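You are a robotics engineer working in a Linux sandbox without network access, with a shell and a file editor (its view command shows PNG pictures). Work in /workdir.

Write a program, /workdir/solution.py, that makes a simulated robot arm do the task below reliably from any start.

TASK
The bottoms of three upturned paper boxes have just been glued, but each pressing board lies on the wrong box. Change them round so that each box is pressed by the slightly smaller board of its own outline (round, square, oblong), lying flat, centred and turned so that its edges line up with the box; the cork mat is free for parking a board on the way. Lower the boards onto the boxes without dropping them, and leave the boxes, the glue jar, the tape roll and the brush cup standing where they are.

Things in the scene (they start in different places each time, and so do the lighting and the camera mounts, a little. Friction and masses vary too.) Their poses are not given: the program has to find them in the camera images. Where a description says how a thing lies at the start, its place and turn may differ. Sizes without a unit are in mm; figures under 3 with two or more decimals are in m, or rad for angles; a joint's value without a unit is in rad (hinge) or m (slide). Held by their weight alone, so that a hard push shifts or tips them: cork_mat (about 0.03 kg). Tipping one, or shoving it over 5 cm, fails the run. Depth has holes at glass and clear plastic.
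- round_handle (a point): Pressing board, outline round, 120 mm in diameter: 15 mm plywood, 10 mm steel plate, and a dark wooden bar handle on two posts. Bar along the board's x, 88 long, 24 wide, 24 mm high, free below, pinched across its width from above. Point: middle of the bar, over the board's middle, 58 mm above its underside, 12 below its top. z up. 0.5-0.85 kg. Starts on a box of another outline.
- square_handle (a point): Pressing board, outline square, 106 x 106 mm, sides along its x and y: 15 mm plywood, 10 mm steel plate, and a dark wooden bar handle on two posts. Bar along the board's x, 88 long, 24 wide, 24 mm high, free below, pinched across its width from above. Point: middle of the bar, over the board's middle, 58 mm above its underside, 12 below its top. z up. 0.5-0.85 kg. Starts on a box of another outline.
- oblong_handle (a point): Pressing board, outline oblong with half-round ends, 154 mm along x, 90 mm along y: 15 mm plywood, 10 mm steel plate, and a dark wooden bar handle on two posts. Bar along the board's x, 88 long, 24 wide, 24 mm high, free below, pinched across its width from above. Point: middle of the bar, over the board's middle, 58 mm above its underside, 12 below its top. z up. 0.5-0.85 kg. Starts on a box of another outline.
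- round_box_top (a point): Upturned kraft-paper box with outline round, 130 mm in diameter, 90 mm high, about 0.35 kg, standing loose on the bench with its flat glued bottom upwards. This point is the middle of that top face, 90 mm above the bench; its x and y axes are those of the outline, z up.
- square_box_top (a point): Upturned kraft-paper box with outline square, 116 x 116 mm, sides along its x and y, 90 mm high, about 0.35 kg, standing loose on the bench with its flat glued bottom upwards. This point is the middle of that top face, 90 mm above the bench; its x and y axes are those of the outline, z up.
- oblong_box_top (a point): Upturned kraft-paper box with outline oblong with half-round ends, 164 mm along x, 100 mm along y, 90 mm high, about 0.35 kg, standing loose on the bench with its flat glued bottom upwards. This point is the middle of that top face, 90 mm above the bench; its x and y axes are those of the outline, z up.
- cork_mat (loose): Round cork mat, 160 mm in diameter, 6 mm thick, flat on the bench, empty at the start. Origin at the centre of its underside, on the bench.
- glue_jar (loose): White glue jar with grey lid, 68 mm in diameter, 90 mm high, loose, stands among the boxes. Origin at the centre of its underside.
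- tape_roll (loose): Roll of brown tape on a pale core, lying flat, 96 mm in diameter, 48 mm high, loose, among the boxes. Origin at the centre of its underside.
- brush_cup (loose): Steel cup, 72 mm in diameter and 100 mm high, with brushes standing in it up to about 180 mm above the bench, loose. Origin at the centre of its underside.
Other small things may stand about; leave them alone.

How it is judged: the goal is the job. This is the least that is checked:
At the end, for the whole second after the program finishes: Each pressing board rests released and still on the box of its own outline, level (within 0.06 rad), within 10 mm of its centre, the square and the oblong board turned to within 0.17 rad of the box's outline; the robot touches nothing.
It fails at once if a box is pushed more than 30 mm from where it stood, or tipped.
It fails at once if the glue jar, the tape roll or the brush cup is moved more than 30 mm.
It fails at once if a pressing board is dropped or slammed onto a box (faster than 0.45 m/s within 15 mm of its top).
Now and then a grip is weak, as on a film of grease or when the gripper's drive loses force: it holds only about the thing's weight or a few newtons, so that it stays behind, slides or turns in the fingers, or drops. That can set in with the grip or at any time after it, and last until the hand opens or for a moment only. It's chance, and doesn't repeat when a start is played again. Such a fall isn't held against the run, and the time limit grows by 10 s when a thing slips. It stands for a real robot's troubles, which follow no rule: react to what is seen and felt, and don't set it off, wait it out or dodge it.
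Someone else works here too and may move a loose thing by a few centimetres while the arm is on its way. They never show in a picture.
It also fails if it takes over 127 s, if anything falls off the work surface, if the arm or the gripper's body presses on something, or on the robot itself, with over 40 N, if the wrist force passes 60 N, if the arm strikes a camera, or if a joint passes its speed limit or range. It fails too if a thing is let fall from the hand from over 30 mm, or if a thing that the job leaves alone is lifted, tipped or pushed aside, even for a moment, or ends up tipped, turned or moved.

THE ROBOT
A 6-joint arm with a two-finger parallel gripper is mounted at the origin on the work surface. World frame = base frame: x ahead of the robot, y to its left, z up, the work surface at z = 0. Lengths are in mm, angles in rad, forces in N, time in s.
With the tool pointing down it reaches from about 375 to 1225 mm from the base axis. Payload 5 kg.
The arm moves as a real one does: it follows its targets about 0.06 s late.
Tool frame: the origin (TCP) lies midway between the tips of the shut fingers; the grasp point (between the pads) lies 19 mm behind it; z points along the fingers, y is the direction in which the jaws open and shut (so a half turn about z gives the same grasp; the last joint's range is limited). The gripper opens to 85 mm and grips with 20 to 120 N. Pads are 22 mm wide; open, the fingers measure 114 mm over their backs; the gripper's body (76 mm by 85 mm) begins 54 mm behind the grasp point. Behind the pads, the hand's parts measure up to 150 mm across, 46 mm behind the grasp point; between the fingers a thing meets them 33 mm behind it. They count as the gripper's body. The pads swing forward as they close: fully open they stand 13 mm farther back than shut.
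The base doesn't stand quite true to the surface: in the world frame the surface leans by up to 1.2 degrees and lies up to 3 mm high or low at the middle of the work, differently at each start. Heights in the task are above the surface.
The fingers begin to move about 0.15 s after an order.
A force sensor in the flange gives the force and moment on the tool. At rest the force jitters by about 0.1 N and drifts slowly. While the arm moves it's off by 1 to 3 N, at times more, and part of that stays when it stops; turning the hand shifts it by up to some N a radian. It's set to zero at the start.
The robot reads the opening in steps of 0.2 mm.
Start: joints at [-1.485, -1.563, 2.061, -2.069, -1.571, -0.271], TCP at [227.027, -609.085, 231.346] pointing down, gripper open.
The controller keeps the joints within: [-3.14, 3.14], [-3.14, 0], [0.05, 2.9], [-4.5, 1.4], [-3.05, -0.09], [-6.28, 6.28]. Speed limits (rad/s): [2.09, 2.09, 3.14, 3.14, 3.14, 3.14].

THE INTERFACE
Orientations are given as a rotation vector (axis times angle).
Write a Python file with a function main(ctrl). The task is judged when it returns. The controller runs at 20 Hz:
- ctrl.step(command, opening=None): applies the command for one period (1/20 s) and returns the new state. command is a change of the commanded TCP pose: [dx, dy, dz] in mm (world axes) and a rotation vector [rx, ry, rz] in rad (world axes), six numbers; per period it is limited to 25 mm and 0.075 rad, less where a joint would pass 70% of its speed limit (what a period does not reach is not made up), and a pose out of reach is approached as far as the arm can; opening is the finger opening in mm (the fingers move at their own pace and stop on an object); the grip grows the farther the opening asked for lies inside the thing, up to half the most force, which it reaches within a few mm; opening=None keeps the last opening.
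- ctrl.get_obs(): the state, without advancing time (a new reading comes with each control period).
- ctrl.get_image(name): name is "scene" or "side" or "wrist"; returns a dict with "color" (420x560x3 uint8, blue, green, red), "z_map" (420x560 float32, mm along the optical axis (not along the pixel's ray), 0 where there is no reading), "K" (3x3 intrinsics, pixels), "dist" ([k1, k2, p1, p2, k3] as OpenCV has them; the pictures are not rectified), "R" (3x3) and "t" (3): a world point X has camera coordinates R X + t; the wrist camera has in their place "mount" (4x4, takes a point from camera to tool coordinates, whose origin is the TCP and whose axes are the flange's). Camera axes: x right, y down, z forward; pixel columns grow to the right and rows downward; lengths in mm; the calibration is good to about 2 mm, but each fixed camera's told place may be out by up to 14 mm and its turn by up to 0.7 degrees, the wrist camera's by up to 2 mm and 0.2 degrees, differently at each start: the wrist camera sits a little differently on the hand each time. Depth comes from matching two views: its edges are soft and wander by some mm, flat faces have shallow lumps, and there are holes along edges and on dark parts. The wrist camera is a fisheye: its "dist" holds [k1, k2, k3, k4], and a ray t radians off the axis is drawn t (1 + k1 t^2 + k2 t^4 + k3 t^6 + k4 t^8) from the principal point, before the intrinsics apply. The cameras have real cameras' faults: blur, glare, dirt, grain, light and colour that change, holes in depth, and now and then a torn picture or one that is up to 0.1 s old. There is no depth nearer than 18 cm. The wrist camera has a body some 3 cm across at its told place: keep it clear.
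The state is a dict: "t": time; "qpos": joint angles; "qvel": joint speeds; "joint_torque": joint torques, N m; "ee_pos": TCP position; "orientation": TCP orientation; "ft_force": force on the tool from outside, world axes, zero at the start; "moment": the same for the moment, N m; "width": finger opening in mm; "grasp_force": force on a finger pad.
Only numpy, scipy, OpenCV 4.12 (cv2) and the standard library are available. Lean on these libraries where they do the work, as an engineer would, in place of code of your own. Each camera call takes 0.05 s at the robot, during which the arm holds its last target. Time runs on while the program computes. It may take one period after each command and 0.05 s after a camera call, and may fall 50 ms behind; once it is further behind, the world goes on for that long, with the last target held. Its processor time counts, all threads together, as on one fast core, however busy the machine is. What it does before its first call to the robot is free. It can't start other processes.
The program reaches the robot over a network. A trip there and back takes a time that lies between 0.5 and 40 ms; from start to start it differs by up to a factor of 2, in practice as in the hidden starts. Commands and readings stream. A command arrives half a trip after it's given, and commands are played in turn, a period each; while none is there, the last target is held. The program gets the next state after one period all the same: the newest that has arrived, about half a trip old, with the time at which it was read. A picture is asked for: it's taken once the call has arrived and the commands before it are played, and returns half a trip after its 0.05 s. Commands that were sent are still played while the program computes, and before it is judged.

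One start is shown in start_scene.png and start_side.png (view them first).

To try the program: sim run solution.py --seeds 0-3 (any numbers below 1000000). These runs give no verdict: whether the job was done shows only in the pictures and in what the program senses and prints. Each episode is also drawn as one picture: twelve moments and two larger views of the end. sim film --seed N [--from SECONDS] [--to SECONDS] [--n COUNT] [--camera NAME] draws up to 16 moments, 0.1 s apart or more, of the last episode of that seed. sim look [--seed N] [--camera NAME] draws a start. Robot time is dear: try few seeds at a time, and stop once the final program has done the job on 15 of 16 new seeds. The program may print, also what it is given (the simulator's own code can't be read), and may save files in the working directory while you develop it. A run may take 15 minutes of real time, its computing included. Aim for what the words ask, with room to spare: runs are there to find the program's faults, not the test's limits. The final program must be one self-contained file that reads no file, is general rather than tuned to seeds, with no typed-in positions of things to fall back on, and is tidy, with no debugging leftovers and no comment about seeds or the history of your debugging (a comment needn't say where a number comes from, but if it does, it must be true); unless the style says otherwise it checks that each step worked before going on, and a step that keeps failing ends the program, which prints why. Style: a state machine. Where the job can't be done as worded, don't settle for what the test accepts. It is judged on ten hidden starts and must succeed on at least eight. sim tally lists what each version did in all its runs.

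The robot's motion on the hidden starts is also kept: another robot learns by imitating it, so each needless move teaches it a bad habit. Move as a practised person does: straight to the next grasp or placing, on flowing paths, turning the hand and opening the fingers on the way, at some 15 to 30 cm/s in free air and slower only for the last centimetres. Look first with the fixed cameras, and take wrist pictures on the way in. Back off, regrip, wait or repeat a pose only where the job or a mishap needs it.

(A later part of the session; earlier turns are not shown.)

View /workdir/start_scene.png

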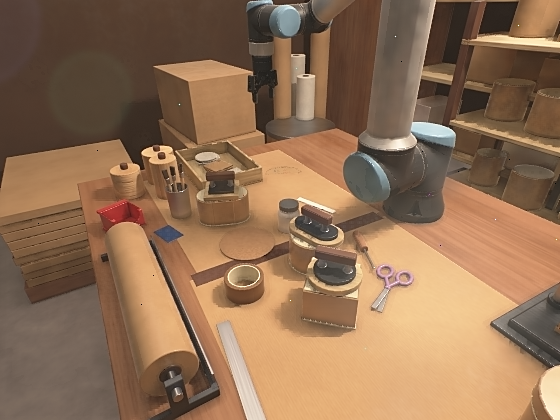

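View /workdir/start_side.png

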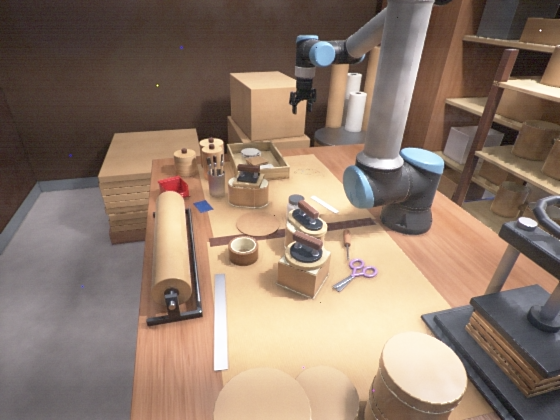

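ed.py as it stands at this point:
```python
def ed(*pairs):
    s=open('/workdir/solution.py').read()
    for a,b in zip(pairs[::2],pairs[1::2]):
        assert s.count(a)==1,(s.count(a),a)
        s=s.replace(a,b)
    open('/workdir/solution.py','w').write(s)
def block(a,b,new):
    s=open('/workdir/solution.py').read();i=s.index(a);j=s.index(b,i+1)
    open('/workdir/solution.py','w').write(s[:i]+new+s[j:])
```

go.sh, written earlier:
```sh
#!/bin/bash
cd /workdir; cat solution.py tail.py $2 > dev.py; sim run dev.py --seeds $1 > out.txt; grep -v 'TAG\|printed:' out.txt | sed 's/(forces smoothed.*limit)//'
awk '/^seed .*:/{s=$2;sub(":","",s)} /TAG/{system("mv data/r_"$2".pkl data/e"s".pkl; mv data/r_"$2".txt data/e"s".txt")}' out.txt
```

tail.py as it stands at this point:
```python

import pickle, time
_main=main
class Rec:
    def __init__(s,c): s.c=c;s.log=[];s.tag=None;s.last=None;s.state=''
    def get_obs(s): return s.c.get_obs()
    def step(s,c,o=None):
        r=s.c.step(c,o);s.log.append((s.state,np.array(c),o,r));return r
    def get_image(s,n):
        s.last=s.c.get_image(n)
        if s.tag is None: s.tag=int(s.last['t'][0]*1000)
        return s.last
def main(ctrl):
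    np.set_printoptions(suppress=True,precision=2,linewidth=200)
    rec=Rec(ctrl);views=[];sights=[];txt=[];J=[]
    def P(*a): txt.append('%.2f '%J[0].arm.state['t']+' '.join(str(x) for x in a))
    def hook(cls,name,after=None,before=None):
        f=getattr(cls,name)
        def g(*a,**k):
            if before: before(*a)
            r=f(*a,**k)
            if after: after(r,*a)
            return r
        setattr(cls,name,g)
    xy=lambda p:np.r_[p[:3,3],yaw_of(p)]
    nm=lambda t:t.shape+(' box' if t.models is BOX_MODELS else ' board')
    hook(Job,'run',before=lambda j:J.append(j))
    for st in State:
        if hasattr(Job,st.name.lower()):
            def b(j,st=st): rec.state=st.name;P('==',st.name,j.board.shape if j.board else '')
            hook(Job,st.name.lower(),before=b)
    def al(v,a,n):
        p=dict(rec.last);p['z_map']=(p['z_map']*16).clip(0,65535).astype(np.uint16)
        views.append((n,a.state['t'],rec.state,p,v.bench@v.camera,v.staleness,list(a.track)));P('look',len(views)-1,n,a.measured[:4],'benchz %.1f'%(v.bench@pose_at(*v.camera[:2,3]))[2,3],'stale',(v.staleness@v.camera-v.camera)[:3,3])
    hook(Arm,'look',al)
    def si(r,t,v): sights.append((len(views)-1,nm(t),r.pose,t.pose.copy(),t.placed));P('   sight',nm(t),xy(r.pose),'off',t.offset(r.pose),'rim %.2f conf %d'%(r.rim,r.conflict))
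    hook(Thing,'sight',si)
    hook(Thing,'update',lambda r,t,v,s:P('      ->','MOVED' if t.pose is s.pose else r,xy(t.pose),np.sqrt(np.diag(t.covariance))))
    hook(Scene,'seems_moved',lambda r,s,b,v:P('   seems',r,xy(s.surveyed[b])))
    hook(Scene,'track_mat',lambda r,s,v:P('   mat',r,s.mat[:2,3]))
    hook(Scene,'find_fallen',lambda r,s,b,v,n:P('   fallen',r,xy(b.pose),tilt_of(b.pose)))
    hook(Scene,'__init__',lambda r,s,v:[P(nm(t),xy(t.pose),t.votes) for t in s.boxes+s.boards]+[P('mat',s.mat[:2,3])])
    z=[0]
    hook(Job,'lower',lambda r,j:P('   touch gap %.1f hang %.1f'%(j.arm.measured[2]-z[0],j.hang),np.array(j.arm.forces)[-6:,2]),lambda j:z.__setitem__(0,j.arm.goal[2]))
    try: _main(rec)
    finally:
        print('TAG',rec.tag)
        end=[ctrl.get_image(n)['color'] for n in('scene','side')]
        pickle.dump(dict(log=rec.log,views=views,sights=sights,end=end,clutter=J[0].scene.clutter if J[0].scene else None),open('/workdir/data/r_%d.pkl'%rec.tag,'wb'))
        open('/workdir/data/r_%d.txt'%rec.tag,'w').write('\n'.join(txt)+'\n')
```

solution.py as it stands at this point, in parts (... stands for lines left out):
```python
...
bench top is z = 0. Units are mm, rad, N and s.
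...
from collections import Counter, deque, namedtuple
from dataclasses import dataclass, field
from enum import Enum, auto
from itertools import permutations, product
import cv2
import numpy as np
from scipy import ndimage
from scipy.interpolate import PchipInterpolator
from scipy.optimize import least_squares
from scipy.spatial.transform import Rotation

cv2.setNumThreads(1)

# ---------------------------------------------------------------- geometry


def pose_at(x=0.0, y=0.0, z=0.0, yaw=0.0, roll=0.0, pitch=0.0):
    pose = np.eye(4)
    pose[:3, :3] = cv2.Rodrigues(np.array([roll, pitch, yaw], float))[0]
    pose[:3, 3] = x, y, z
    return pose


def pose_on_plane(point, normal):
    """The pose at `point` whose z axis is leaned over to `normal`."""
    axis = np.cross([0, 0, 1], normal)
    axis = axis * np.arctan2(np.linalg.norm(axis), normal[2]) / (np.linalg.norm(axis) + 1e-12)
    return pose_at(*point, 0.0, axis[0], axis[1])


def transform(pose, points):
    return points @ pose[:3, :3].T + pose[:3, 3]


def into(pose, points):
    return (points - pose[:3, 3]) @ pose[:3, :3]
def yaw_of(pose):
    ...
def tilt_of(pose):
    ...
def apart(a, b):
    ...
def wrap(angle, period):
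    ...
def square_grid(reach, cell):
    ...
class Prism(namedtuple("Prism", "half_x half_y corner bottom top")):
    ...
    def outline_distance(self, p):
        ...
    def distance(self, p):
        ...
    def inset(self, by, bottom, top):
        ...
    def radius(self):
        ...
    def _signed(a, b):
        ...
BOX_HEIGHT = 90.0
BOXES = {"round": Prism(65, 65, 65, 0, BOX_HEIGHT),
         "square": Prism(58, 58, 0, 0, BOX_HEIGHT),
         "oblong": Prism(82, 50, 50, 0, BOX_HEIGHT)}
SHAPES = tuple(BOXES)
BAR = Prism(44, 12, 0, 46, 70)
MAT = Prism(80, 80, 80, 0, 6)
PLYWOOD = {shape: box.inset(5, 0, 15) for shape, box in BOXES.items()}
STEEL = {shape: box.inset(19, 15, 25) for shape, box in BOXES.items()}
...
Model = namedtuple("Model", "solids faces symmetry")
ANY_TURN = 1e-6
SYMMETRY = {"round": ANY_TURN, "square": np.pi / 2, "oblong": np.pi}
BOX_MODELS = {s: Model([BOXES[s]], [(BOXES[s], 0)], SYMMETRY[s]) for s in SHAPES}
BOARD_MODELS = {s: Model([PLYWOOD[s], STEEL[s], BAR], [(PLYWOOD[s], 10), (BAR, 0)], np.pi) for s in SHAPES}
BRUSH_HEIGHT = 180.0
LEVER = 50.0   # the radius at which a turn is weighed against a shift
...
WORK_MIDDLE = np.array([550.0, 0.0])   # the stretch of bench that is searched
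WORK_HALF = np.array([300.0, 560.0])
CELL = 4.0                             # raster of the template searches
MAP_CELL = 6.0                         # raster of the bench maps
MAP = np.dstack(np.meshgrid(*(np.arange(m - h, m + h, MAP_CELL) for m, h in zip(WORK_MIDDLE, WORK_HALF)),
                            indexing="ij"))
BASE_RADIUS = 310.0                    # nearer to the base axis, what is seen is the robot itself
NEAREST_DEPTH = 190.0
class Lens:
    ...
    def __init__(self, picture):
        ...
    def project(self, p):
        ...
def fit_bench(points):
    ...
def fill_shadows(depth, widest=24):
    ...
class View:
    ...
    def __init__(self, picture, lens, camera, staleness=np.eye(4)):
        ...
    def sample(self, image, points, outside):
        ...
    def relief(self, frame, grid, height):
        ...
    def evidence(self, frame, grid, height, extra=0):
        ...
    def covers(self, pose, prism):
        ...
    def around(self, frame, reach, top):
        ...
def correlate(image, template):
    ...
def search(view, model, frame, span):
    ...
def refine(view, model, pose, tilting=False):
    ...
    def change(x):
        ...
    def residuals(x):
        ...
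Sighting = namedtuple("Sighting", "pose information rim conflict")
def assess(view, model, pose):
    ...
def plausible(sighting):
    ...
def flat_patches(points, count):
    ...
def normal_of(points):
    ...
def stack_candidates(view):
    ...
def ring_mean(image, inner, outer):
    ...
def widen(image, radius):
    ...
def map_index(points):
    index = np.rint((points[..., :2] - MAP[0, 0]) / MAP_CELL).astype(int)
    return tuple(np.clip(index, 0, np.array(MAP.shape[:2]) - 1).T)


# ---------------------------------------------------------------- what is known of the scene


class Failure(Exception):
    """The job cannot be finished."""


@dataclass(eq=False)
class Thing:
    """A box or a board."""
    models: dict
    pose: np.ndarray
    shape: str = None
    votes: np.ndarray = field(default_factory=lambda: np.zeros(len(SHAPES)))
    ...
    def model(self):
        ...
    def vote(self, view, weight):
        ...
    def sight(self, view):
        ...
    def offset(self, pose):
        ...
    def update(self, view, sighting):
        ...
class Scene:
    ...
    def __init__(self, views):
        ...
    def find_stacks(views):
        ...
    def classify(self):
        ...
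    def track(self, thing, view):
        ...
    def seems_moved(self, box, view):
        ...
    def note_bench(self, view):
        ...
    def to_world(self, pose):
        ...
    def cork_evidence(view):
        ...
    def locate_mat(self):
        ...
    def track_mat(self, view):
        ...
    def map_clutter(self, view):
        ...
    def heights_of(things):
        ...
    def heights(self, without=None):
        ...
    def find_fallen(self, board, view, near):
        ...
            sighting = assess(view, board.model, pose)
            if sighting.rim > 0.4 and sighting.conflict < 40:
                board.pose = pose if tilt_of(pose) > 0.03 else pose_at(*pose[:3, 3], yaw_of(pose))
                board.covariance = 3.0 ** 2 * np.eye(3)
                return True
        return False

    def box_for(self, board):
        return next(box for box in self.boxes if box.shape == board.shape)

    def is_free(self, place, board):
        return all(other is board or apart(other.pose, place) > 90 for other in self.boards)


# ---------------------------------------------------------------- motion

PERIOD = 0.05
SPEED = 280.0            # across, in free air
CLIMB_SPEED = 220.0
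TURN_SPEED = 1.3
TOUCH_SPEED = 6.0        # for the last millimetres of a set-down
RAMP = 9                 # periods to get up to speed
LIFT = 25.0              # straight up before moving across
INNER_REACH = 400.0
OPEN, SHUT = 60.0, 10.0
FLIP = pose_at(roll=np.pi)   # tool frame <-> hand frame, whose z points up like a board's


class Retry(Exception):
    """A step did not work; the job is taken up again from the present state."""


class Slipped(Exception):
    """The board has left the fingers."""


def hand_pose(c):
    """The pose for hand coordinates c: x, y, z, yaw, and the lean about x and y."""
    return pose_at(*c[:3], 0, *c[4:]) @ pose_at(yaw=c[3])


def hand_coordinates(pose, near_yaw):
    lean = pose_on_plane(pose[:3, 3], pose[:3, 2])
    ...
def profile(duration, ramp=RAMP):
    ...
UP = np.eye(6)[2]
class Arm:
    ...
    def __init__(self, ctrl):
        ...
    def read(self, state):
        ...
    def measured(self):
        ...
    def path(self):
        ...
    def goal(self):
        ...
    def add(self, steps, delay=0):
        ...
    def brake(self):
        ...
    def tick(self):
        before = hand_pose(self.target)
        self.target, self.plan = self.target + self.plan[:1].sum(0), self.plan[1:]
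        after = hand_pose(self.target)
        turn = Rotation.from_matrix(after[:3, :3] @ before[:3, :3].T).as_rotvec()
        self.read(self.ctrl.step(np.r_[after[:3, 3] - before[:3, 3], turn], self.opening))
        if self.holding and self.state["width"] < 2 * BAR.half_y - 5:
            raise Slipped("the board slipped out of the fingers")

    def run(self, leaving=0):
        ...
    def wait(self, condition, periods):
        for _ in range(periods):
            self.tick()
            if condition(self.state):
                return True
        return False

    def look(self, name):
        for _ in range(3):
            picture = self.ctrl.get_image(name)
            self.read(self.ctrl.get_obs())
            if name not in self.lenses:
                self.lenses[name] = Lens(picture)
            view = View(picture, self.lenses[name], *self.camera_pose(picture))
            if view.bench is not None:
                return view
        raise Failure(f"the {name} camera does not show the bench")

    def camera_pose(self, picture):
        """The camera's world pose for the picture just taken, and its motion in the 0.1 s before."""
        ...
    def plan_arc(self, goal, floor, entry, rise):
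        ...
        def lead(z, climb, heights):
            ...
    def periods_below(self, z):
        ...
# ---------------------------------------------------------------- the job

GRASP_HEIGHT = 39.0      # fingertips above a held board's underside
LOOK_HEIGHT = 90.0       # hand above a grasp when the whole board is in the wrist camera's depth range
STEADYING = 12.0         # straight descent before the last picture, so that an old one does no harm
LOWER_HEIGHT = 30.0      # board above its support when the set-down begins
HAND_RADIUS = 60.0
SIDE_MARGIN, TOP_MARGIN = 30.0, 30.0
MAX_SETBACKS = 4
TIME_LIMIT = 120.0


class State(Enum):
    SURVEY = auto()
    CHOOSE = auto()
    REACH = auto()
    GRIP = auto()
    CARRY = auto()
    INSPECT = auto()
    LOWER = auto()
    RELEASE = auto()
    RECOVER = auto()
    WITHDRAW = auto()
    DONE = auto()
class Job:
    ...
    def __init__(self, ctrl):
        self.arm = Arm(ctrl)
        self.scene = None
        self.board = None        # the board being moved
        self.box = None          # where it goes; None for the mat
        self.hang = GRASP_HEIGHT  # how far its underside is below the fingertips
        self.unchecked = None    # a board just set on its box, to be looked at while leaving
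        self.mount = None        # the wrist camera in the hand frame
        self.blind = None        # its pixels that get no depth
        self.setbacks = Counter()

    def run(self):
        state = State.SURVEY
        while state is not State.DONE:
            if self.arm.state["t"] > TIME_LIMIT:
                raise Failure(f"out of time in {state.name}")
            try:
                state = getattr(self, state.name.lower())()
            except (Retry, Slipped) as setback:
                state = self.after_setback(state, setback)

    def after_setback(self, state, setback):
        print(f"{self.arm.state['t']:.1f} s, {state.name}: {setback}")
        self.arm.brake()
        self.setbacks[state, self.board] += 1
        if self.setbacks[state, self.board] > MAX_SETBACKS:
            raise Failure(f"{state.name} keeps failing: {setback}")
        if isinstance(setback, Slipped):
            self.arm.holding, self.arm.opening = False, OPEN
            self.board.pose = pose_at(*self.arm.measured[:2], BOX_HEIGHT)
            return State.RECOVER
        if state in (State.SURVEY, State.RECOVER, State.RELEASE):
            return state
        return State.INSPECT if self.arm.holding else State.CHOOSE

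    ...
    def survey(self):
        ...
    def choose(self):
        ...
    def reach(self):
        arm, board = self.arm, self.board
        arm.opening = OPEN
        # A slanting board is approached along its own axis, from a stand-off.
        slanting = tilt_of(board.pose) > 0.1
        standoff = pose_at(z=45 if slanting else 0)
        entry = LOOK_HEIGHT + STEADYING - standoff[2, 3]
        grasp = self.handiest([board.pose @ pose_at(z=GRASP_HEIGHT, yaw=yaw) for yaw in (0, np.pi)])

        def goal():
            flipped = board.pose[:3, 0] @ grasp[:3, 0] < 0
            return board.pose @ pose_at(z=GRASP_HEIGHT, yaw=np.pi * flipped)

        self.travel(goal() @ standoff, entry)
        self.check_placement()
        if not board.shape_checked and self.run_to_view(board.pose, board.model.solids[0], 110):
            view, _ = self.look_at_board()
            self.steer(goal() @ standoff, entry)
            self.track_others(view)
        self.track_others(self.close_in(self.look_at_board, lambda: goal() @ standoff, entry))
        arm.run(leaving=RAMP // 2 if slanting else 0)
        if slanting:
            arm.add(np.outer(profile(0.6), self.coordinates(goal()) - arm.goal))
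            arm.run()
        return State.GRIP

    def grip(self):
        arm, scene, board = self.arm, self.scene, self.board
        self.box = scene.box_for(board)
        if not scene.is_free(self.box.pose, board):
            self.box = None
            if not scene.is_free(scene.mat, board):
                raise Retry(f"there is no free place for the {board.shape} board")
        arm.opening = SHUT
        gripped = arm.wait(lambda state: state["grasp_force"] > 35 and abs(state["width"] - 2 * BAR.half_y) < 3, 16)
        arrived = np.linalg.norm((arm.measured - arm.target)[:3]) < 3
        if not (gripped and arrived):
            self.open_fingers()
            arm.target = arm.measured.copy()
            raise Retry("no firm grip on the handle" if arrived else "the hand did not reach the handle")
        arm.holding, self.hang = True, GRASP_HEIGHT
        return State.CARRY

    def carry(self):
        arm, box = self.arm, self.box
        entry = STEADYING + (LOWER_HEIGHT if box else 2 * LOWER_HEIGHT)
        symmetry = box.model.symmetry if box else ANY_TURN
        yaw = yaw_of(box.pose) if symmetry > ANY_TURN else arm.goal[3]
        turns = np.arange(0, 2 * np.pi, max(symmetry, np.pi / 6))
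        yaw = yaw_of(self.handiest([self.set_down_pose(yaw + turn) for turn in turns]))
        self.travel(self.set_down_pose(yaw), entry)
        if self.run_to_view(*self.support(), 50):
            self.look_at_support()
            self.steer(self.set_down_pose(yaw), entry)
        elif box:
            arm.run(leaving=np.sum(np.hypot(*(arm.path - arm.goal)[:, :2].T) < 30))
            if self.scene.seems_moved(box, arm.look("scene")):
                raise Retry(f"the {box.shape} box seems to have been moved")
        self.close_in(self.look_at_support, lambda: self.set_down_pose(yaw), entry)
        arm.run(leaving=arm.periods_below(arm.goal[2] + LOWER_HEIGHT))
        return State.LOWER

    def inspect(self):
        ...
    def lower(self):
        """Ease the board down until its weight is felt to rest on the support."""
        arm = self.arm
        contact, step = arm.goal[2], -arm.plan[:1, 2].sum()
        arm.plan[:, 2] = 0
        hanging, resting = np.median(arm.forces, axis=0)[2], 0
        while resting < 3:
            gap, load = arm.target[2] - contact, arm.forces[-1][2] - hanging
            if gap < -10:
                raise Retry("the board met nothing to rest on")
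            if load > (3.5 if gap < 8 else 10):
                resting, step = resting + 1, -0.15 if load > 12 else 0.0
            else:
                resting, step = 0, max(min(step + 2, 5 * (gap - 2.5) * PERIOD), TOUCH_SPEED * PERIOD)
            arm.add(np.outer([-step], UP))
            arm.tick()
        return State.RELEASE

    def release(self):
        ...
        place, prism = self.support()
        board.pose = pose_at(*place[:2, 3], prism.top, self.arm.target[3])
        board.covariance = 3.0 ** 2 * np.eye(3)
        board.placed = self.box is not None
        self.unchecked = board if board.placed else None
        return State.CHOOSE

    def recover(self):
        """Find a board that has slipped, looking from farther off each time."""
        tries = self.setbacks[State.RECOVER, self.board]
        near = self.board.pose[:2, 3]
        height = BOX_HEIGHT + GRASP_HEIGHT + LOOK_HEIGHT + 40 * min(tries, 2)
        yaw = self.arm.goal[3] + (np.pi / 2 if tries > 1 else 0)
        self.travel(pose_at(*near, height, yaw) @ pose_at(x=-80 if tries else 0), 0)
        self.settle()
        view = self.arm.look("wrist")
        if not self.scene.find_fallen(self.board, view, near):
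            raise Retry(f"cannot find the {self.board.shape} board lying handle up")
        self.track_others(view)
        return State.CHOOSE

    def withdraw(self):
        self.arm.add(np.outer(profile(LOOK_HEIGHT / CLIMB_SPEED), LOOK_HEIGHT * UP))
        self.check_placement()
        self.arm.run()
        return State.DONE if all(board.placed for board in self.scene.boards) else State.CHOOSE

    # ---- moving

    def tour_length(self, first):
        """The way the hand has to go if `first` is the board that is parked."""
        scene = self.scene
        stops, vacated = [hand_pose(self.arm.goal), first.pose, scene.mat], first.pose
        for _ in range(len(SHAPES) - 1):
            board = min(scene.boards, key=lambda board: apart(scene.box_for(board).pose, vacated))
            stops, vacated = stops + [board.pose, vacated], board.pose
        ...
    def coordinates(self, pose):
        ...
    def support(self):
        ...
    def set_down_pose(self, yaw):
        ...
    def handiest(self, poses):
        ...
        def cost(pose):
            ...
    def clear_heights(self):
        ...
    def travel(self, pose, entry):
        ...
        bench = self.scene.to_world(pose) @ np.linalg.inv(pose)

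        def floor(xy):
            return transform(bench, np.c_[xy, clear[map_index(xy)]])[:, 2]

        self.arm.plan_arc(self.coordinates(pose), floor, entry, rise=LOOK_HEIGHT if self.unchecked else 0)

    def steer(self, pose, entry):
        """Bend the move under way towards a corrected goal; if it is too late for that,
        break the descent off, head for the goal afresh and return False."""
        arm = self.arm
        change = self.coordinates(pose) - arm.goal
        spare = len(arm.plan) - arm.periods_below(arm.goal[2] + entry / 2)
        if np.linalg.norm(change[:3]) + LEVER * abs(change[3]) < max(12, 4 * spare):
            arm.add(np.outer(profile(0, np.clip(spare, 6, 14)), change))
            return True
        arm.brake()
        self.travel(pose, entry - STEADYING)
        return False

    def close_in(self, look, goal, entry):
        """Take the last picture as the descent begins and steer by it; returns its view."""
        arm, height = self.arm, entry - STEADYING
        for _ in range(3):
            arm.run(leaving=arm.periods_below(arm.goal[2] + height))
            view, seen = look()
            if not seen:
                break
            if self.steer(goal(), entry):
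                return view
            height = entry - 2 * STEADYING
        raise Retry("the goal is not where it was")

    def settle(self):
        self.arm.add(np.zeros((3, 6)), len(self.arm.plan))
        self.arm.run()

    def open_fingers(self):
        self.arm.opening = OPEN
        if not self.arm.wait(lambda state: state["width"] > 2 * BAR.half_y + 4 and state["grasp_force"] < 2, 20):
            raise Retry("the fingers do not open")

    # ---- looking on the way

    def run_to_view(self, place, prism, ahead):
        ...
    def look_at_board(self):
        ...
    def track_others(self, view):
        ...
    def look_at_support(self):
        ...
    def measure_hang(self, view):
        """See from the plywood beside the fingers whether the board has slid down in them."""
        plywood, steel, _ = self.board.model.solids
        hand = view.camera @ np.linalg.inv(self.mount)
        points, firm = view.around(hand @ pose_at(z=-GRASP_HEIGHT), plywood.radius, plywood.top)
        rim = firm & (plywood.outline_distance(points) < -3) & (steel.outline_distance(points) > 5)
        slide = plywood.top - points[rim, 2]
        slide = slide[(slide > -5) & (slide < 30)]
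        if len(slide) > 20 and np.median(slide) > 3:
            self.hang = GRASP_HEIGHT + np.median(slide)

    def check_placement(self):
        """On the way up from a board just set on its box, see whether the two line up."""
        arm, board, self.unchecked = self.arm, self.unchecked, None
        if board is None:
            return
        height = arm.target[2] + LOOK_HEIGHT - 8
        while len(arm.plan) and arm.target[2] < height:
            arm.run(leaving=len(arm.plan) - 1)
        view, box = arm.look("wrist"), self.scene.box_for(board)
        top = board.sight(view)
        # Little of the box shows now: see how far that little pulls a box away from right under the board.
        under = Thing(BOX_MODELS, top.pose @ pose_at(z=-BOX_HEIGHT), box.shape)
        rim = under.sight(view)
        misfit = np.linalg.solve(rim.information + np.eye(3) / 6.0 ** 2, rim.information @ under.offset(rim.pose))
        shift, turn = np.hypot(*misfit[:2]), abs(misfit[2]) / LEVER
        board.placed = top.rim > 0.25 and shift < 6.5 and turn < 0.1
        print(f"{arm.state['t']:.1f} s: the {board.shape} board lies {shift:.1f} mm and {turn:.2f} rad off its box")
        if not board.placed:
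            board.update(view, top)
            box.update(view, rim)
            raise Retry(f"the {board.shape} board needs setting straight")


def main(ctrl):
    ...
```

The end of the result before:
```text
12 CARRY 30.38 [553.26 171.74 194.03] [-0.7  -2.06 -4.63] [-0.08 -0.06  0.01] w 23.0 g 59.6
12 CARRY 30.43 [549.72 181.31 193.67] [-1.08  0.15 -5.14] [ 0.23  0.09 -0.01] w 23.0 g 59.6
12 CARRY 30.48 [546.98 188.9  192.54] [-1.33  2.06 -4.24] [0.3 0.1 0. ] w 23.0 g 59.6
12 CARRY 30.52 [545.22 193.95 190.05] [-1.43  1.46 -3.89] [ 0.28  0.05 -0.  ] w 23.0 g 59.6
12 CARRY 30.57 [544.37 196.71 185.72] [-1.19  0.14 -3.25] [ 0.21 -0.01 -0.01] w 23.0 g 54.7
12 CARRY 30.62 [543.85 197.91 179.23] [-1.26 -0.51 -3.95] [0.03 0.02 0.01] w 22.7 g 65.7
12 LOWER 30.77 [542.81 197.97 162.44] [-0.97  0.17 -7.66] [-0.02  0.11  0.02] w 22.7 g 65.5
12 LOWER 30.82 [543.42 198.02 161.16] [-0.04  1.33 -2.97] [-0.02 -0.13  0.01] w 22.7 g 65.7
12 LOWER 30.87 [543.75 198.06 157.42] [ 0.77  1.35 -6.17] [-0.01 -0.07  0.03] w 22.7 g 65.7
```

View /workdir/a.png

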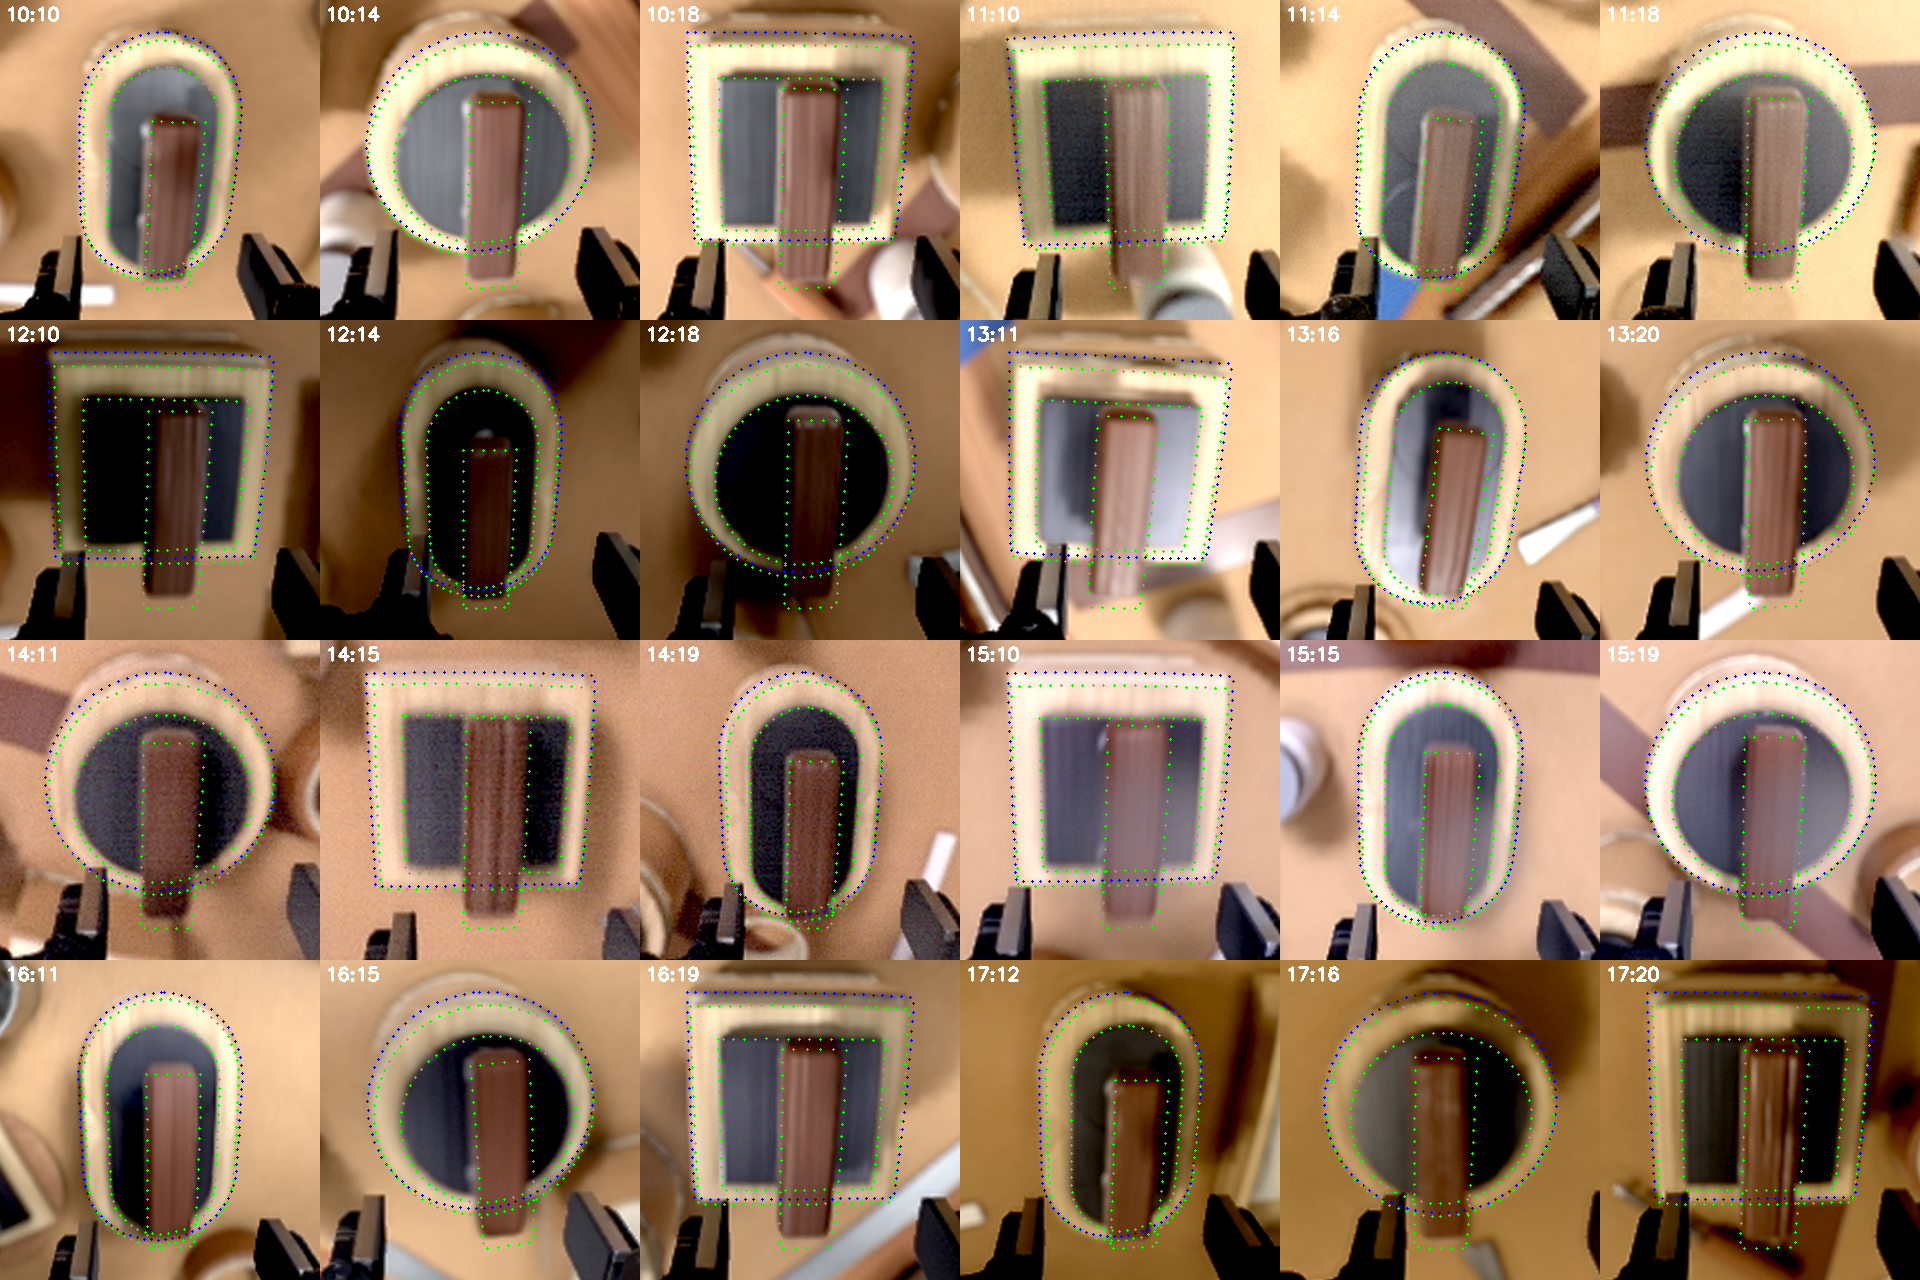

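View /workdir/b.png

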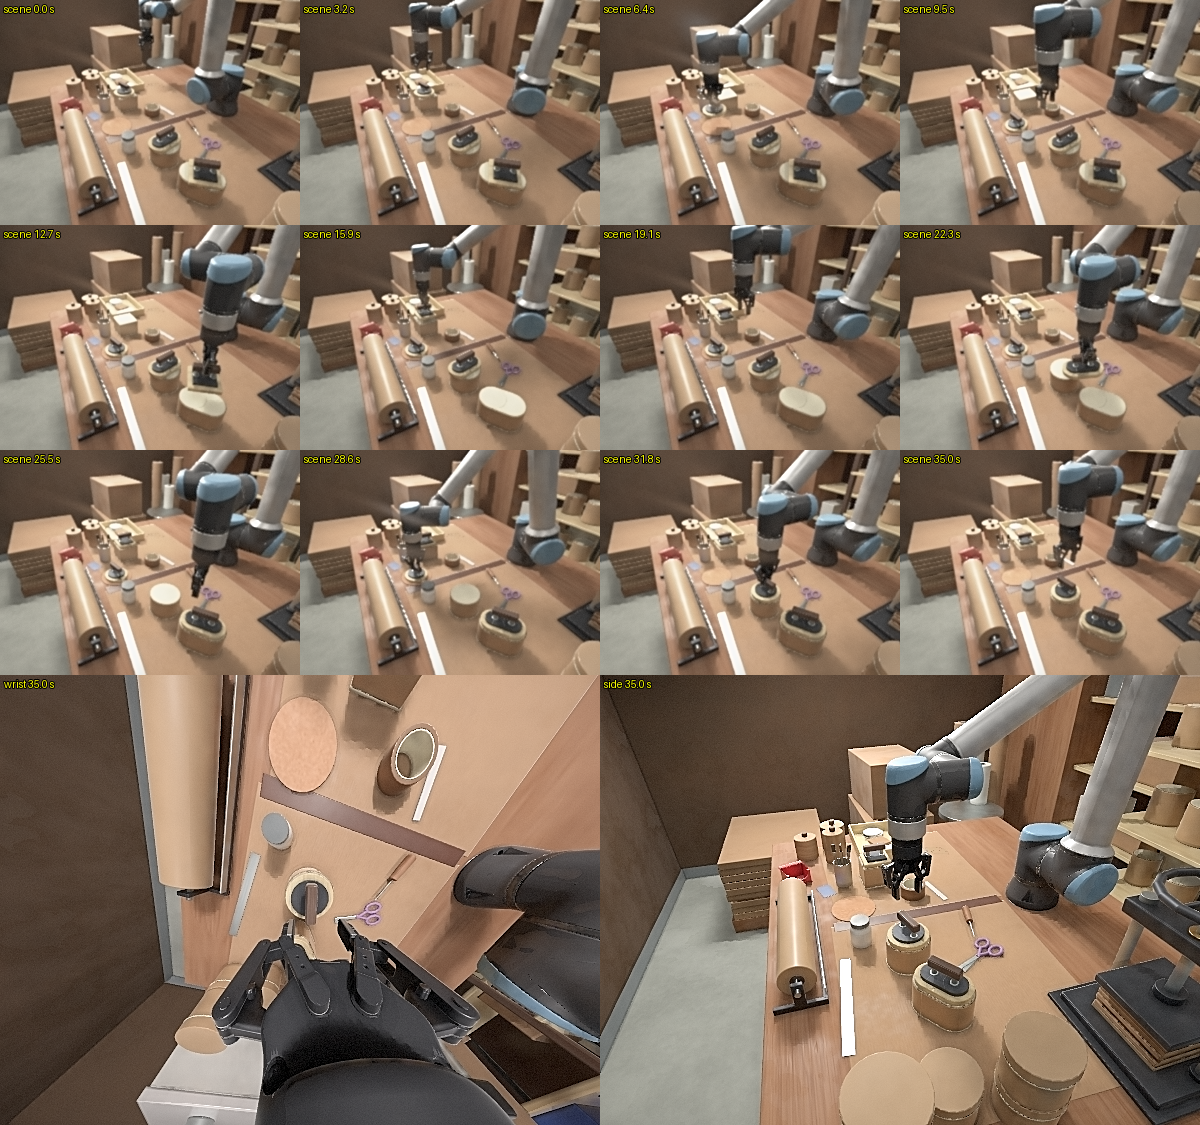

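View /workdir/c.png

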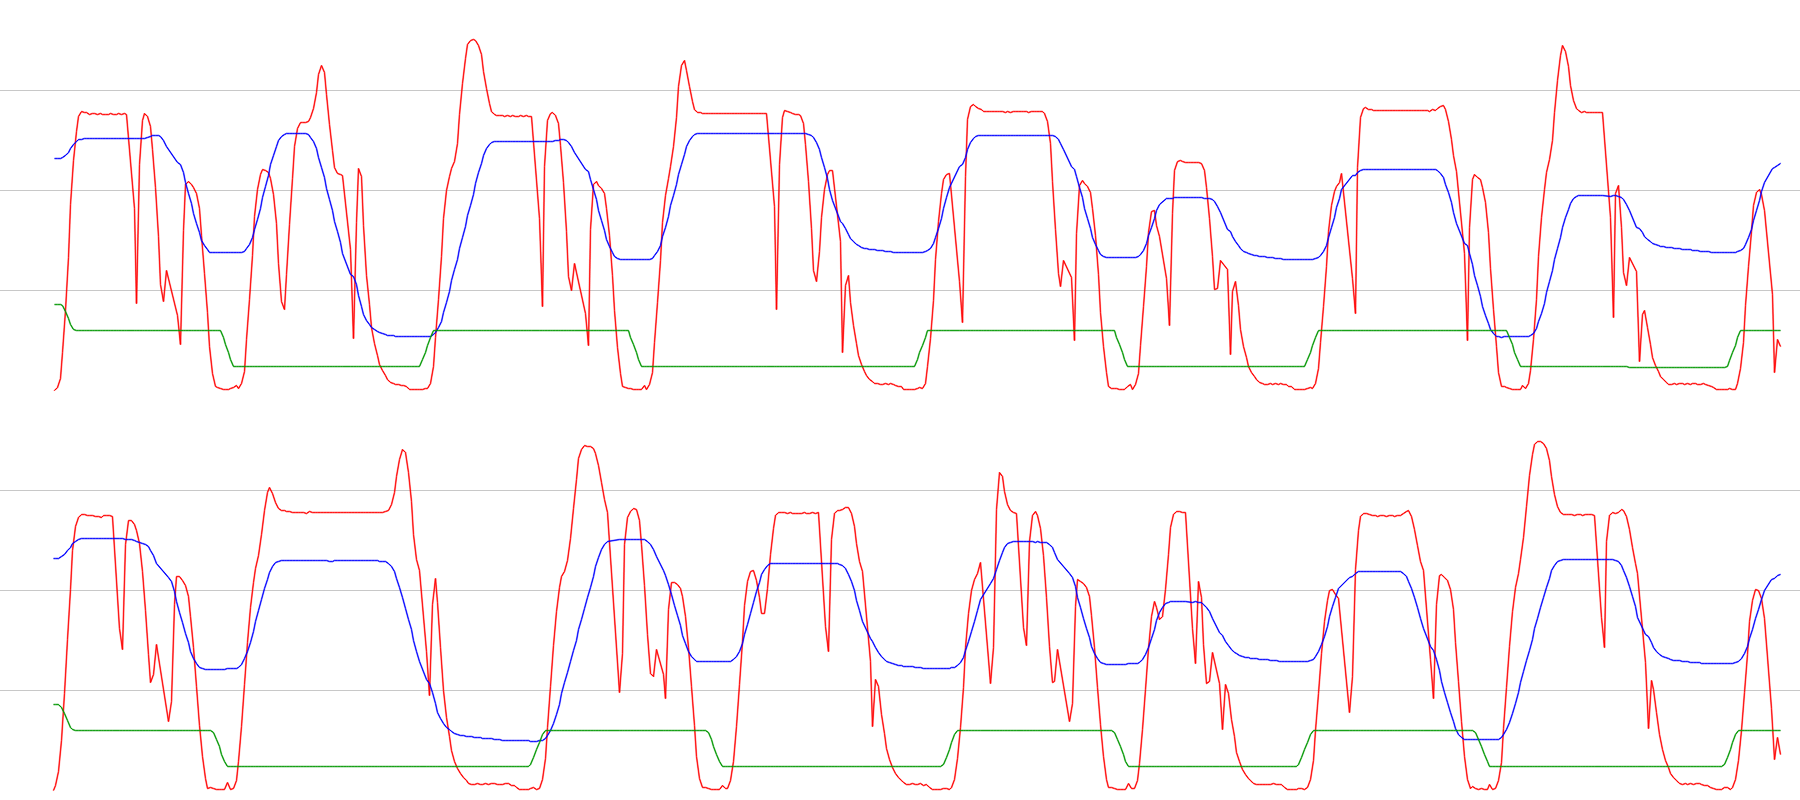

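```bash
cd /workdir; for s in 10 11 12 13 14 15 16 17; do grep ' mat ' data/e$s.txt | sed 's/.*mat//' | tr -d '\n'; echo; done
python3 - <<'E'
from ed import *
ed('SPEED = 280.0 ','SPEED = 255.0 ','CLIMB_SPEED = 220.0','CLIMB_SPEED = 175.0','SIDE_MARGIN, TOP_MARGIN = 30.0, 30.0','SIDE_MARGIN, TOP_MARGIN = 40.0, 30.0',
'''class Retry(Exception):
    """A step did not work; the job is taken up again from the present state."""


class Slipped(Exception):
    """The board has left the fingers."""


''','',
'''class Failure(Exception):
    """The job cannot be finished."""


''','',
'''cv2.setNumThreads(1)
''','''cv2.setNumThreads(1)


class Failure(Exception):
    """The job cannot be finished."""


class Retry(Exception):
    """A step did not work; the job goes on, from the state `resume` if one is named."""

    def __init__(self, reason, resume=None):
        super().__init__(reason)
        self.resume = resume


class Slipped(Retry):
    """The board has left the fingers."""

''',
'''        self.read(self.ctrl.step(np.r_[after[:3, 3] - before[:3, 3], turn], self.opening))
        if self.holding and self.state["width"] < 2 * BAR.half_y - 5:
''','''        squeeze = self.state["grasp_force"]
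        self.read(self.ctrl.step(np.r_[after[:3, 3] - before[:3, 3], turn], self.opening))
        if self.holding and (self.state["width"] < SHUT + 4 or max(squeeze, self.state["grasp_force"]) < 0.3):
''',
'''    def look(self, name):
        for _ in range(3):
            picture = self.ctrl.get_image(name)
            self.read(self.ctrl.get_obs())
            if name not in self.lenses:
                self.lenses[name] = Lens(picture)
            view = View(picture, self.lenses[name], *self.camera_pose(picture))
''','''    def glance(self, name):
        picture = self.ctrl.get_image(name)
        self.read(self.ctrl.get_obs())
        if name not in self.lenses:
            self.lenses[name] = Lens(picture)
        return View(picture, self.lenses[name], *self.camera_pose(picture))

    def look(self, name):
        """A view that shows enough of the bench to be levelled on it."""
        for _ in range(3):
            view = self.glance(name)
''',
'except (Retry, Slipped) as setback','except Retry as setback',
'''        if state in (State.SURVEY, State.RECOVER, State.RELEASE):
            return state
        return State.INSPECT if self.arm.holding else State.CHOOSE
''','''        if state in (State.SURVEY, State.RECOVER, State.RELEASE):
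            return state
        return setback.resume or (State.INSPECT if self.arm.holding else State.CHOOSE)
''',
'''        self.board = None        # the board being moved
        self.box = None          # where it goes; None for the mat
        self.hang = GRASP_HEIGHT  # how far its underside is below the fingertips
        self.unchecked = None    # a board just set on its box, to be looked at while leaving
        self.mount = None        # the wrist camera in the hand frame
        self.blind = None        # its pixels that get no depth
''','''        self.board = None          # the board being moved
        self.box = None            # where it goes; None for the mat
        self.hang = GRASP_HEIGHT   # how far its underside is below the fingertips
        self.squeeze = 0.0         # the pad force when that was last seen
        self.unchecked = None      # a board just set on its box, to be looked at while leaving
        self.mount = None          # the wrist camera in the hand frame
        self.blind = None          # its pixels that get no depth
''',
'''        if not (gripped and arrived):
            self.open_fingers()
            arm.target = arm.measured.copy()
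            raise Retry("no firm grip on the handle" if arrived else "the hand did not reach the handle")
''','''        if not (gripped and arrived):
            on_bar = arrived and abs(arm.state["width"] - 2 * BAR.half_y) < 3
            self.open_fingers()
            if on_bar:
                raise Retry("the grip is weak", State.GRIP)
            arm.target = arm.measured.copy()
            raise Retry("the fingers did not close on the handle")
''',
'''        entry = STEADYING + (LOWER_HEIGHT if box else 2 * LOWER_HEIGHT)
''','''        if tilt_of(hand_pose(arm.goal)) > 0.1:   # level a slanting board before it passes over anything
            self.travel(pose_at(*arm.goal[:2], self.clear_heights()[map_index(arm.goal)], arm.goal[3]), 0)
            arm.run(leaving=RAMP)
        entry = STEADYING + (LOWER_HEIGHT if box else 2 * LOWER_HEIGHT)
''',
'''        self.close_in(self.look_at_support, lambda: self.set_down_pose(yaw), entry)
        arm.run(leaving=arm.periods_below(arm.goal[2] + LOWER_HEIGHT))
''','''        if not self.close_in(self.look_at_support, lambda: self.set_down_pose(yaw), entry):
            raise Retry(f"the {'box' if box else 'mat'} is not where it was")
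''',
'''        self.track_others(self.close_in(self.look_at_board, lambda: goal() @ standoff, entry))
''','''        view = self.close_in(self.look_at_board, lambda: goal() @ standoff, entry)
        if view is None:
            raise Retry(f"the {board.shape} board is not where it was", State.RECOVER)
        self.track_others(view)
''',
'''        while resting < 3:
            gap,''','''        while resting < 3:
            if abs(arm.state["grasp_force"] - self.squeeze) > 3 and arm.forces[-1][2] - hanging < 3.5:
                # The pad force changes when the bar slides in the fingers.
                contact -= self.hang
                self.measure_hang(arm.glance("wrist"))
                contact += self.hang
            gap,''',
'''                resting, step = 0, max(min(step + 2, 5 * (gap - 2.5) * PERIOD), TOUCH_SPEED * PERIOD)
''','''                resting, step = 0, min(step + 2, np.clip(6 * (gap - 2.5), TOUCH_SPEED, CLIMB_SPEED) * PERIOD)
''',
'''            self.hang = GRASP_HEIGHT + np.median(slide)
''','''            self.hang = GRASP_HEIGHT + np.median(slide)
        self.squeeze = self.arm.state["grasp_force"]
''',
'''    def box_for(self, board):''','''    def lines_up(self, board, view):
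        """Whether a close wrist view shows a board lying centred and aligned on its box."""
        box, top = self.box_for(board), board.sight(view)
        # Little of the box shows now: see how far that little pulls a box away from right under the board.
        under = Thing(BOX_MODELS, top.pose @ pose_at(z=-BOX_HEIGHT), box.shape)
        rim = under.sight(view)
        misfit = np.linalg.solve(rim.information + np.eye(3) / 6.0 ** 2, rim.information @ under.offset(rim.pose))
        shift, turn = np.hypot(*misfit[:2]), abs(misfit[2]) / LEVER
        if top.rim > 0.25 and shift < 6 and turn < 0.1:
            print(f"The {board.shape} board lies on its box, {shift:.1f} mm and {turn:.2f} rad off.")
            return True
        board.update(view, top)
        box.update(view, rim)
        return False

    def box_for(self, board):''')
block('''        view, box = arm.look("wrist"), self.scene.box_for(board)''','def main','''        board.placed = self.scene.lines_up(board, arm.look("wrist"))
        if not board.placed:
            raise Retry(f"the {board.shape} board needs setting straight")


''')
block('    def recover(self)','    def withdraw','''    def recover(self):
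        """Find a board that has slipped or gone from its place, looking from another side each time."""
        arm, scene, board = self.arm, self.scene, self.board
        tries, near = self.setbacks[State.RECOVER, board], board.pose[:2, 3]
        height = BOX_HEIGHT + GRASP_HEIGHT + LOOK_HEIGHT + STEADYING + 40 * min(tries, 2)
        outwards = np.arctan2(near[1], near[0])
        yaw = arm.goal[3] + (np.copysign(2.0, outwards - arm.goal[3]) if tries > 1 else 0)
        spot = pose_at(*near, height, yaw) @ pose_at(x=-80 if tries else 0)
        spot[:2, 3] *= max(INNER_REACH / np.hypot(*spot[:2, 3]), 1)
        self.travel(spot, 0)
        self.settle()
        view = arm.look("wrist")
        scene.note_bench(view)
        if not scene.find_fallen(board, view, near):
            raise Retry(f"cannot find the {board.shape} board lying handle up")
        if tilt_of(board.pose) > STEEPEST_GRASP:
            raise Failure(f"the {board.shape} board has fallen too steeply to be taken by its handle")
        self.track_others(view)
        box, level = scene.box_for(board), tilt_of(board.pose) < 0.03
        board.placed = level and apart(board.pose, box.pose) < 8 and scene.lines_up(board, view)
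        out_of_the_way = level and board.pose[2, 3] < 2 * MAT.top
        return State.CHOOSE if board.placed or out_of_the_way else State.REACH

''')
block('    def steer(self','    def settle','''    def steer(self, pose, entry):
        """Bend the move under way towards a corrected goal; returns False if it had to be broken off."""
        arm = self.arm
        change = self.coordinates(pose) - arm.goal
        spare = len(arm.plan) - arm.periods_below(arm.goal[2] + entry / 2)
        if np.linalg.norm(change[:3]) + LEVER * abs(change[3]) < max(12, 4 * spare):
            arm.add(np.outer(profile(0, np.clip(spare, 6, 14)), change))
            return True
        self.break_off(pose, entry)
        return False

    def break_off(self, pose, entry):
        """Stop descending and head for the goal afresh."""
        self.arm.brake()
        self.travel(pose, entry - STEADYING)

    def close_in(self, look, goal, entry):
        """Take the last picture as the descent begins and steer by it.
        Returns its view, or None if pictures do not bear the goal out."""
        arm, height = self.arm, entry - STEADYING
        for attempt in range(3):
            arm.run(leaving=arm.periods_below(arm.goal[2] + height))
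            view, seen = look()
            if seen and self.steer(goal(), entry):
                return view
            if not seen:
                if attempt:
                    break
                self.break_off(goal(), entry)
            height = entry - 1.5 * STEADYING
        return None

''')
ed('MAX_SETBACKS = 4','STEEPEST_GRASP = 1.0\nMAX_SETBACKS = 4')
E
sed -i "s/hook(Arm,'look',al)/hook(Arm,'glance',al)/" tail.py
cat > inj_drop.py <<'E'

# test harness only: 1st grip stays behind; later carries lose the board on the way
_step=Rec.step
I=dict(n=0,k=0,prev='',z0=0)
def step(s,c,o=None):
    if s.state!=I['prev']:
        I['k']=0
        if s.state=='GRIP': I['n']+=1;I['z0']=s.c.get_obs()['ee_pos'][2]
    I['prev']=s.state;I['k']+=1
    behind=I['n']==1 and s.state in('GRIP','CARRY') and s.c.get_obs()['ee_pos'][2]<I['z0']+31
    drop=s.state=='CARRY' and ((I['n']==3 and I['k']>24) or (I['n']==6 and I['k']>22))
    r=dict(_step(s,c,26.5 if behind else 34 if drop else o))
    if behind and r['width']<27: r['width']=24;r['grasp_force']=59
    return r
Rec.step=step
E
./go.sh 20-23 inj_drop.py; grep 'fallen' data/e2[0-3].txt
```

```text
 [544. 418.] True [544. 412.] True [544. 412.] True [544. 406.] True [544. 406.]
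 [490. 172.] True [490. 172.] True [490. 172.] True [490. 172.]
 [ 664. -116.] True [ 658. -122.] True [ 658. -122.] True [ 658. -116.]
 [586. 388.] True [592. 382.] True [598. 382.] True [598. 388.] True [592. 382.]
 [478. 424.] True [478. 424.] True [478. 424.] True [478. 412.] True [478. 412.]
 [556. 412.] True [556. 412.] True [556. 412.] True [568. 412.]
 [ 670. -152.] True [ 670. -164.] True [ 664. -164.] True [ 670. -164.] True [ 664. -164.]
 [ 616. -128.] True [ 610. -140.] True [ 610. -134.] True [ 610. -134.] True [ 610. -134.]
seed 20: ran (51.28 s, 2.38 s of it while the program computed)
  peaks : {'wrist_N': 12.53, 'joint_speed': 0.3}
    6.7 s, CARRY: the board slipped out of the fingers
    19.7 s, CARRY: the board slipped out of the fingers
    The square board lies on its box, 0.7 mm and 0.01 rad off.
    The oblong board lies on its box, 0.6 mm and 0.01 rad off.
    38.1 s, CARRY: the board slipped out of the fingers
    39.1 s, RECOVER: cannot find the round board lying handle up
    The round board lies on its box, 0.3 mm and 0.00 rad off.
    Done: each board lies on its own box.
seed 21: ran (50.63 s, 3.64 s of it while the program computed)
  peaks : {'wrist_N': 11.2, 'joint_speed': 0.48}
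    5.9 s, CARRY: the board slipped out of the fingers
    19.3 s, CARRY: the board slipped out of the fingers
    The oblong board lies on its box, 0.4 mm and 0.01 rad off.
    The round board lies on its box, 1.0 mm and 0.00 rad off.
    38.4 s, CARRY: the board slipped out of the fingers
    39.4 s, RECOVER: cannot find the square board lying handle up
    41.1 s, RECOVER: cannot find the square board lying handle up
    43.6 s, RECOVER: cannot find the square board lying handle up
    46.2 s, RECOVER: cannot find the square board lying handle up
    48.8 s, RECOVER: cannot find the square board lying handle up
    Stopped: RECOVER keeps failing: cannot find the square board lying handle up
seed 22: ran (48.95 s, 3.32 s of it while the program computed)
  peaks : {'wrist_N': 12.0, 'joint_speed': 0.45}
    5.3 s, CARRY: the board slipped out of the fingers
    18.6 s, CARRY: the board slipped out of the fingers
    The square board lies on its box, 0.4 mm and 0.01 rad off.
    The oblong board lies on its box, 0.3 mm and 0.00 rad off.
    36.6 s, CARRY: the board slipped out of the fingers
    37.9 s, RECOVER: cannot find the round board lying handle up
    39.5 s, RECOVER: cannot find the round board lying handle up
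    42.1 s, RECOVER: cannot find the round board lying handle up
    44.6 s, RECOVER: cannot find the round board lying handle up
    47.1 s, RECOVER: cannot find the round board lying handle up
    Stopped: RECOVER keeps failing: cannot find the round board lying handle up
seed 23: ran (34.52 s, 3.75 s of it while the program computed)
  peaks : {'wrist_N': 10.9, 'joint_speed': 0.47}
    4.8 s, CARRY: the board slipped out of the fingers
    5.9 s, RECOVER: cannot find the square board lying handle up
    7.6 s, RECOVER: cannot find the square board lying handle up
    22.1 s, CARRY: the board slipped out of the fingers
    23.4 s, RECOVER: cannot find the oblong board lying handle up
    25.0 s, RECOVER: cannot find the oblong board lying handle up
    27.5 s, RECOVER: cannot find the oblong board lying handle up
    30.1 s, RECOVER: cannot find the oblong board lying handle up
    32.7 s, RECOVER: cannot find the oblong board lying handle up
    Stopped: RECOVER keeps failing: cannot find the oblong board lying handle up
seed 20 drawn, picture: /workdir/pics/film_32_20.png
seed 21 drawn, picture: /workdir/pics/film_32_21.png
seed 22 drawn, picture: /workdir/pics/film_32_22.png
seed 23 drawn, picture: /workdir/pics/film_32_23.png
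4 run
data/e20.txt:8.07    fallen True [624.23 -76.42  89.26  -0.58] 0.0
data/e20.txt:20.91    fallen True [618.34 -52.64  89.32   0.9 ] 0.0
data/e20.txt:39.15    fallen False [442.22 -44.34  90.     0.  ] 0.0
data/e20.txt:40.78    fallen True [435.91 -34.85  -0.97  -0.56] 0.0
data/e21.txt:7.26    fallen True [ 628.74 -120.84   89.05   -1.05] 0.0
data/e21.txt:20.55    fallen True [624.16 -83.36  88.98  -1.13] 0.0
data/e21.txt:39.39    fallen False [ 407.12 -152.18   90.      0.  ] 0.0
data/e21.txt:41.07    fallen False [ 407.12 -152.18   90.      0.  ] 0.0
data/e21.txt:43.64    fallen False [ 407.12 -152.18   90.      0.  ] 0.0
data/e21.txt:46.20    fallen False [ 407.12 -152.18   90.      0.  ] 0.0
data/e21.txt:48.77    fallen False [ 407.12 -152.18   90.      0.  ] 0.0
data/e22.txt:6.48    fallen True [ 538.81 -219.75   89.94    0.39] 0.0
data/e22.txt:19.72    fallen True [ 550.2  -178.16   90.09   -1.02] 0.0
data/e22.txt:37.90    fallen False [652.43 140.79  90.     0.  ] 0.0
data/e22.txt:39.53    fallen False [652.43 140.79  90.     0.  ] 0.0
data/e22.txt:42.06    fallen False [652.43 140.79  90.     0.  ] 0.0
data/e22.txt:44.59    fallen False [652.43 140.79  90.     0.  ] 0.0
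data/e22.txt:47.12    fallen False [652.43 140.79  90.     0.  ] 0.0
data/e23.txt:5.93    fallen False [ 449.53 -298.53   90.      0.  ] 0.0
data/e23.txt:7.58    fallen False [ 449.53 -298.53   90.      0.  ] 0.0
data/e23.txt:10.13    fallen True [ 449.61 -300.22   89.07   -0.45] 0.0
data/e23.txt:23.35    fallen False [ 459.23 -140.41   90.      0.  ] 0.0
data/e23.txt:25.00    fallen False [ 459.23 -140.41   90.      0.  ] 0.0
data/e23.txt:27.54    fallen False [ 459.23 -140.41   90.      0.  ] 0.0
data/e23.txt:30.11    fallen False [ 459.23 -140.41   90.      0.  ] 0.0
data/e23.txt:32.67    fallen False [ 459.23 -140.41   90.      0.  ] 0.0
```

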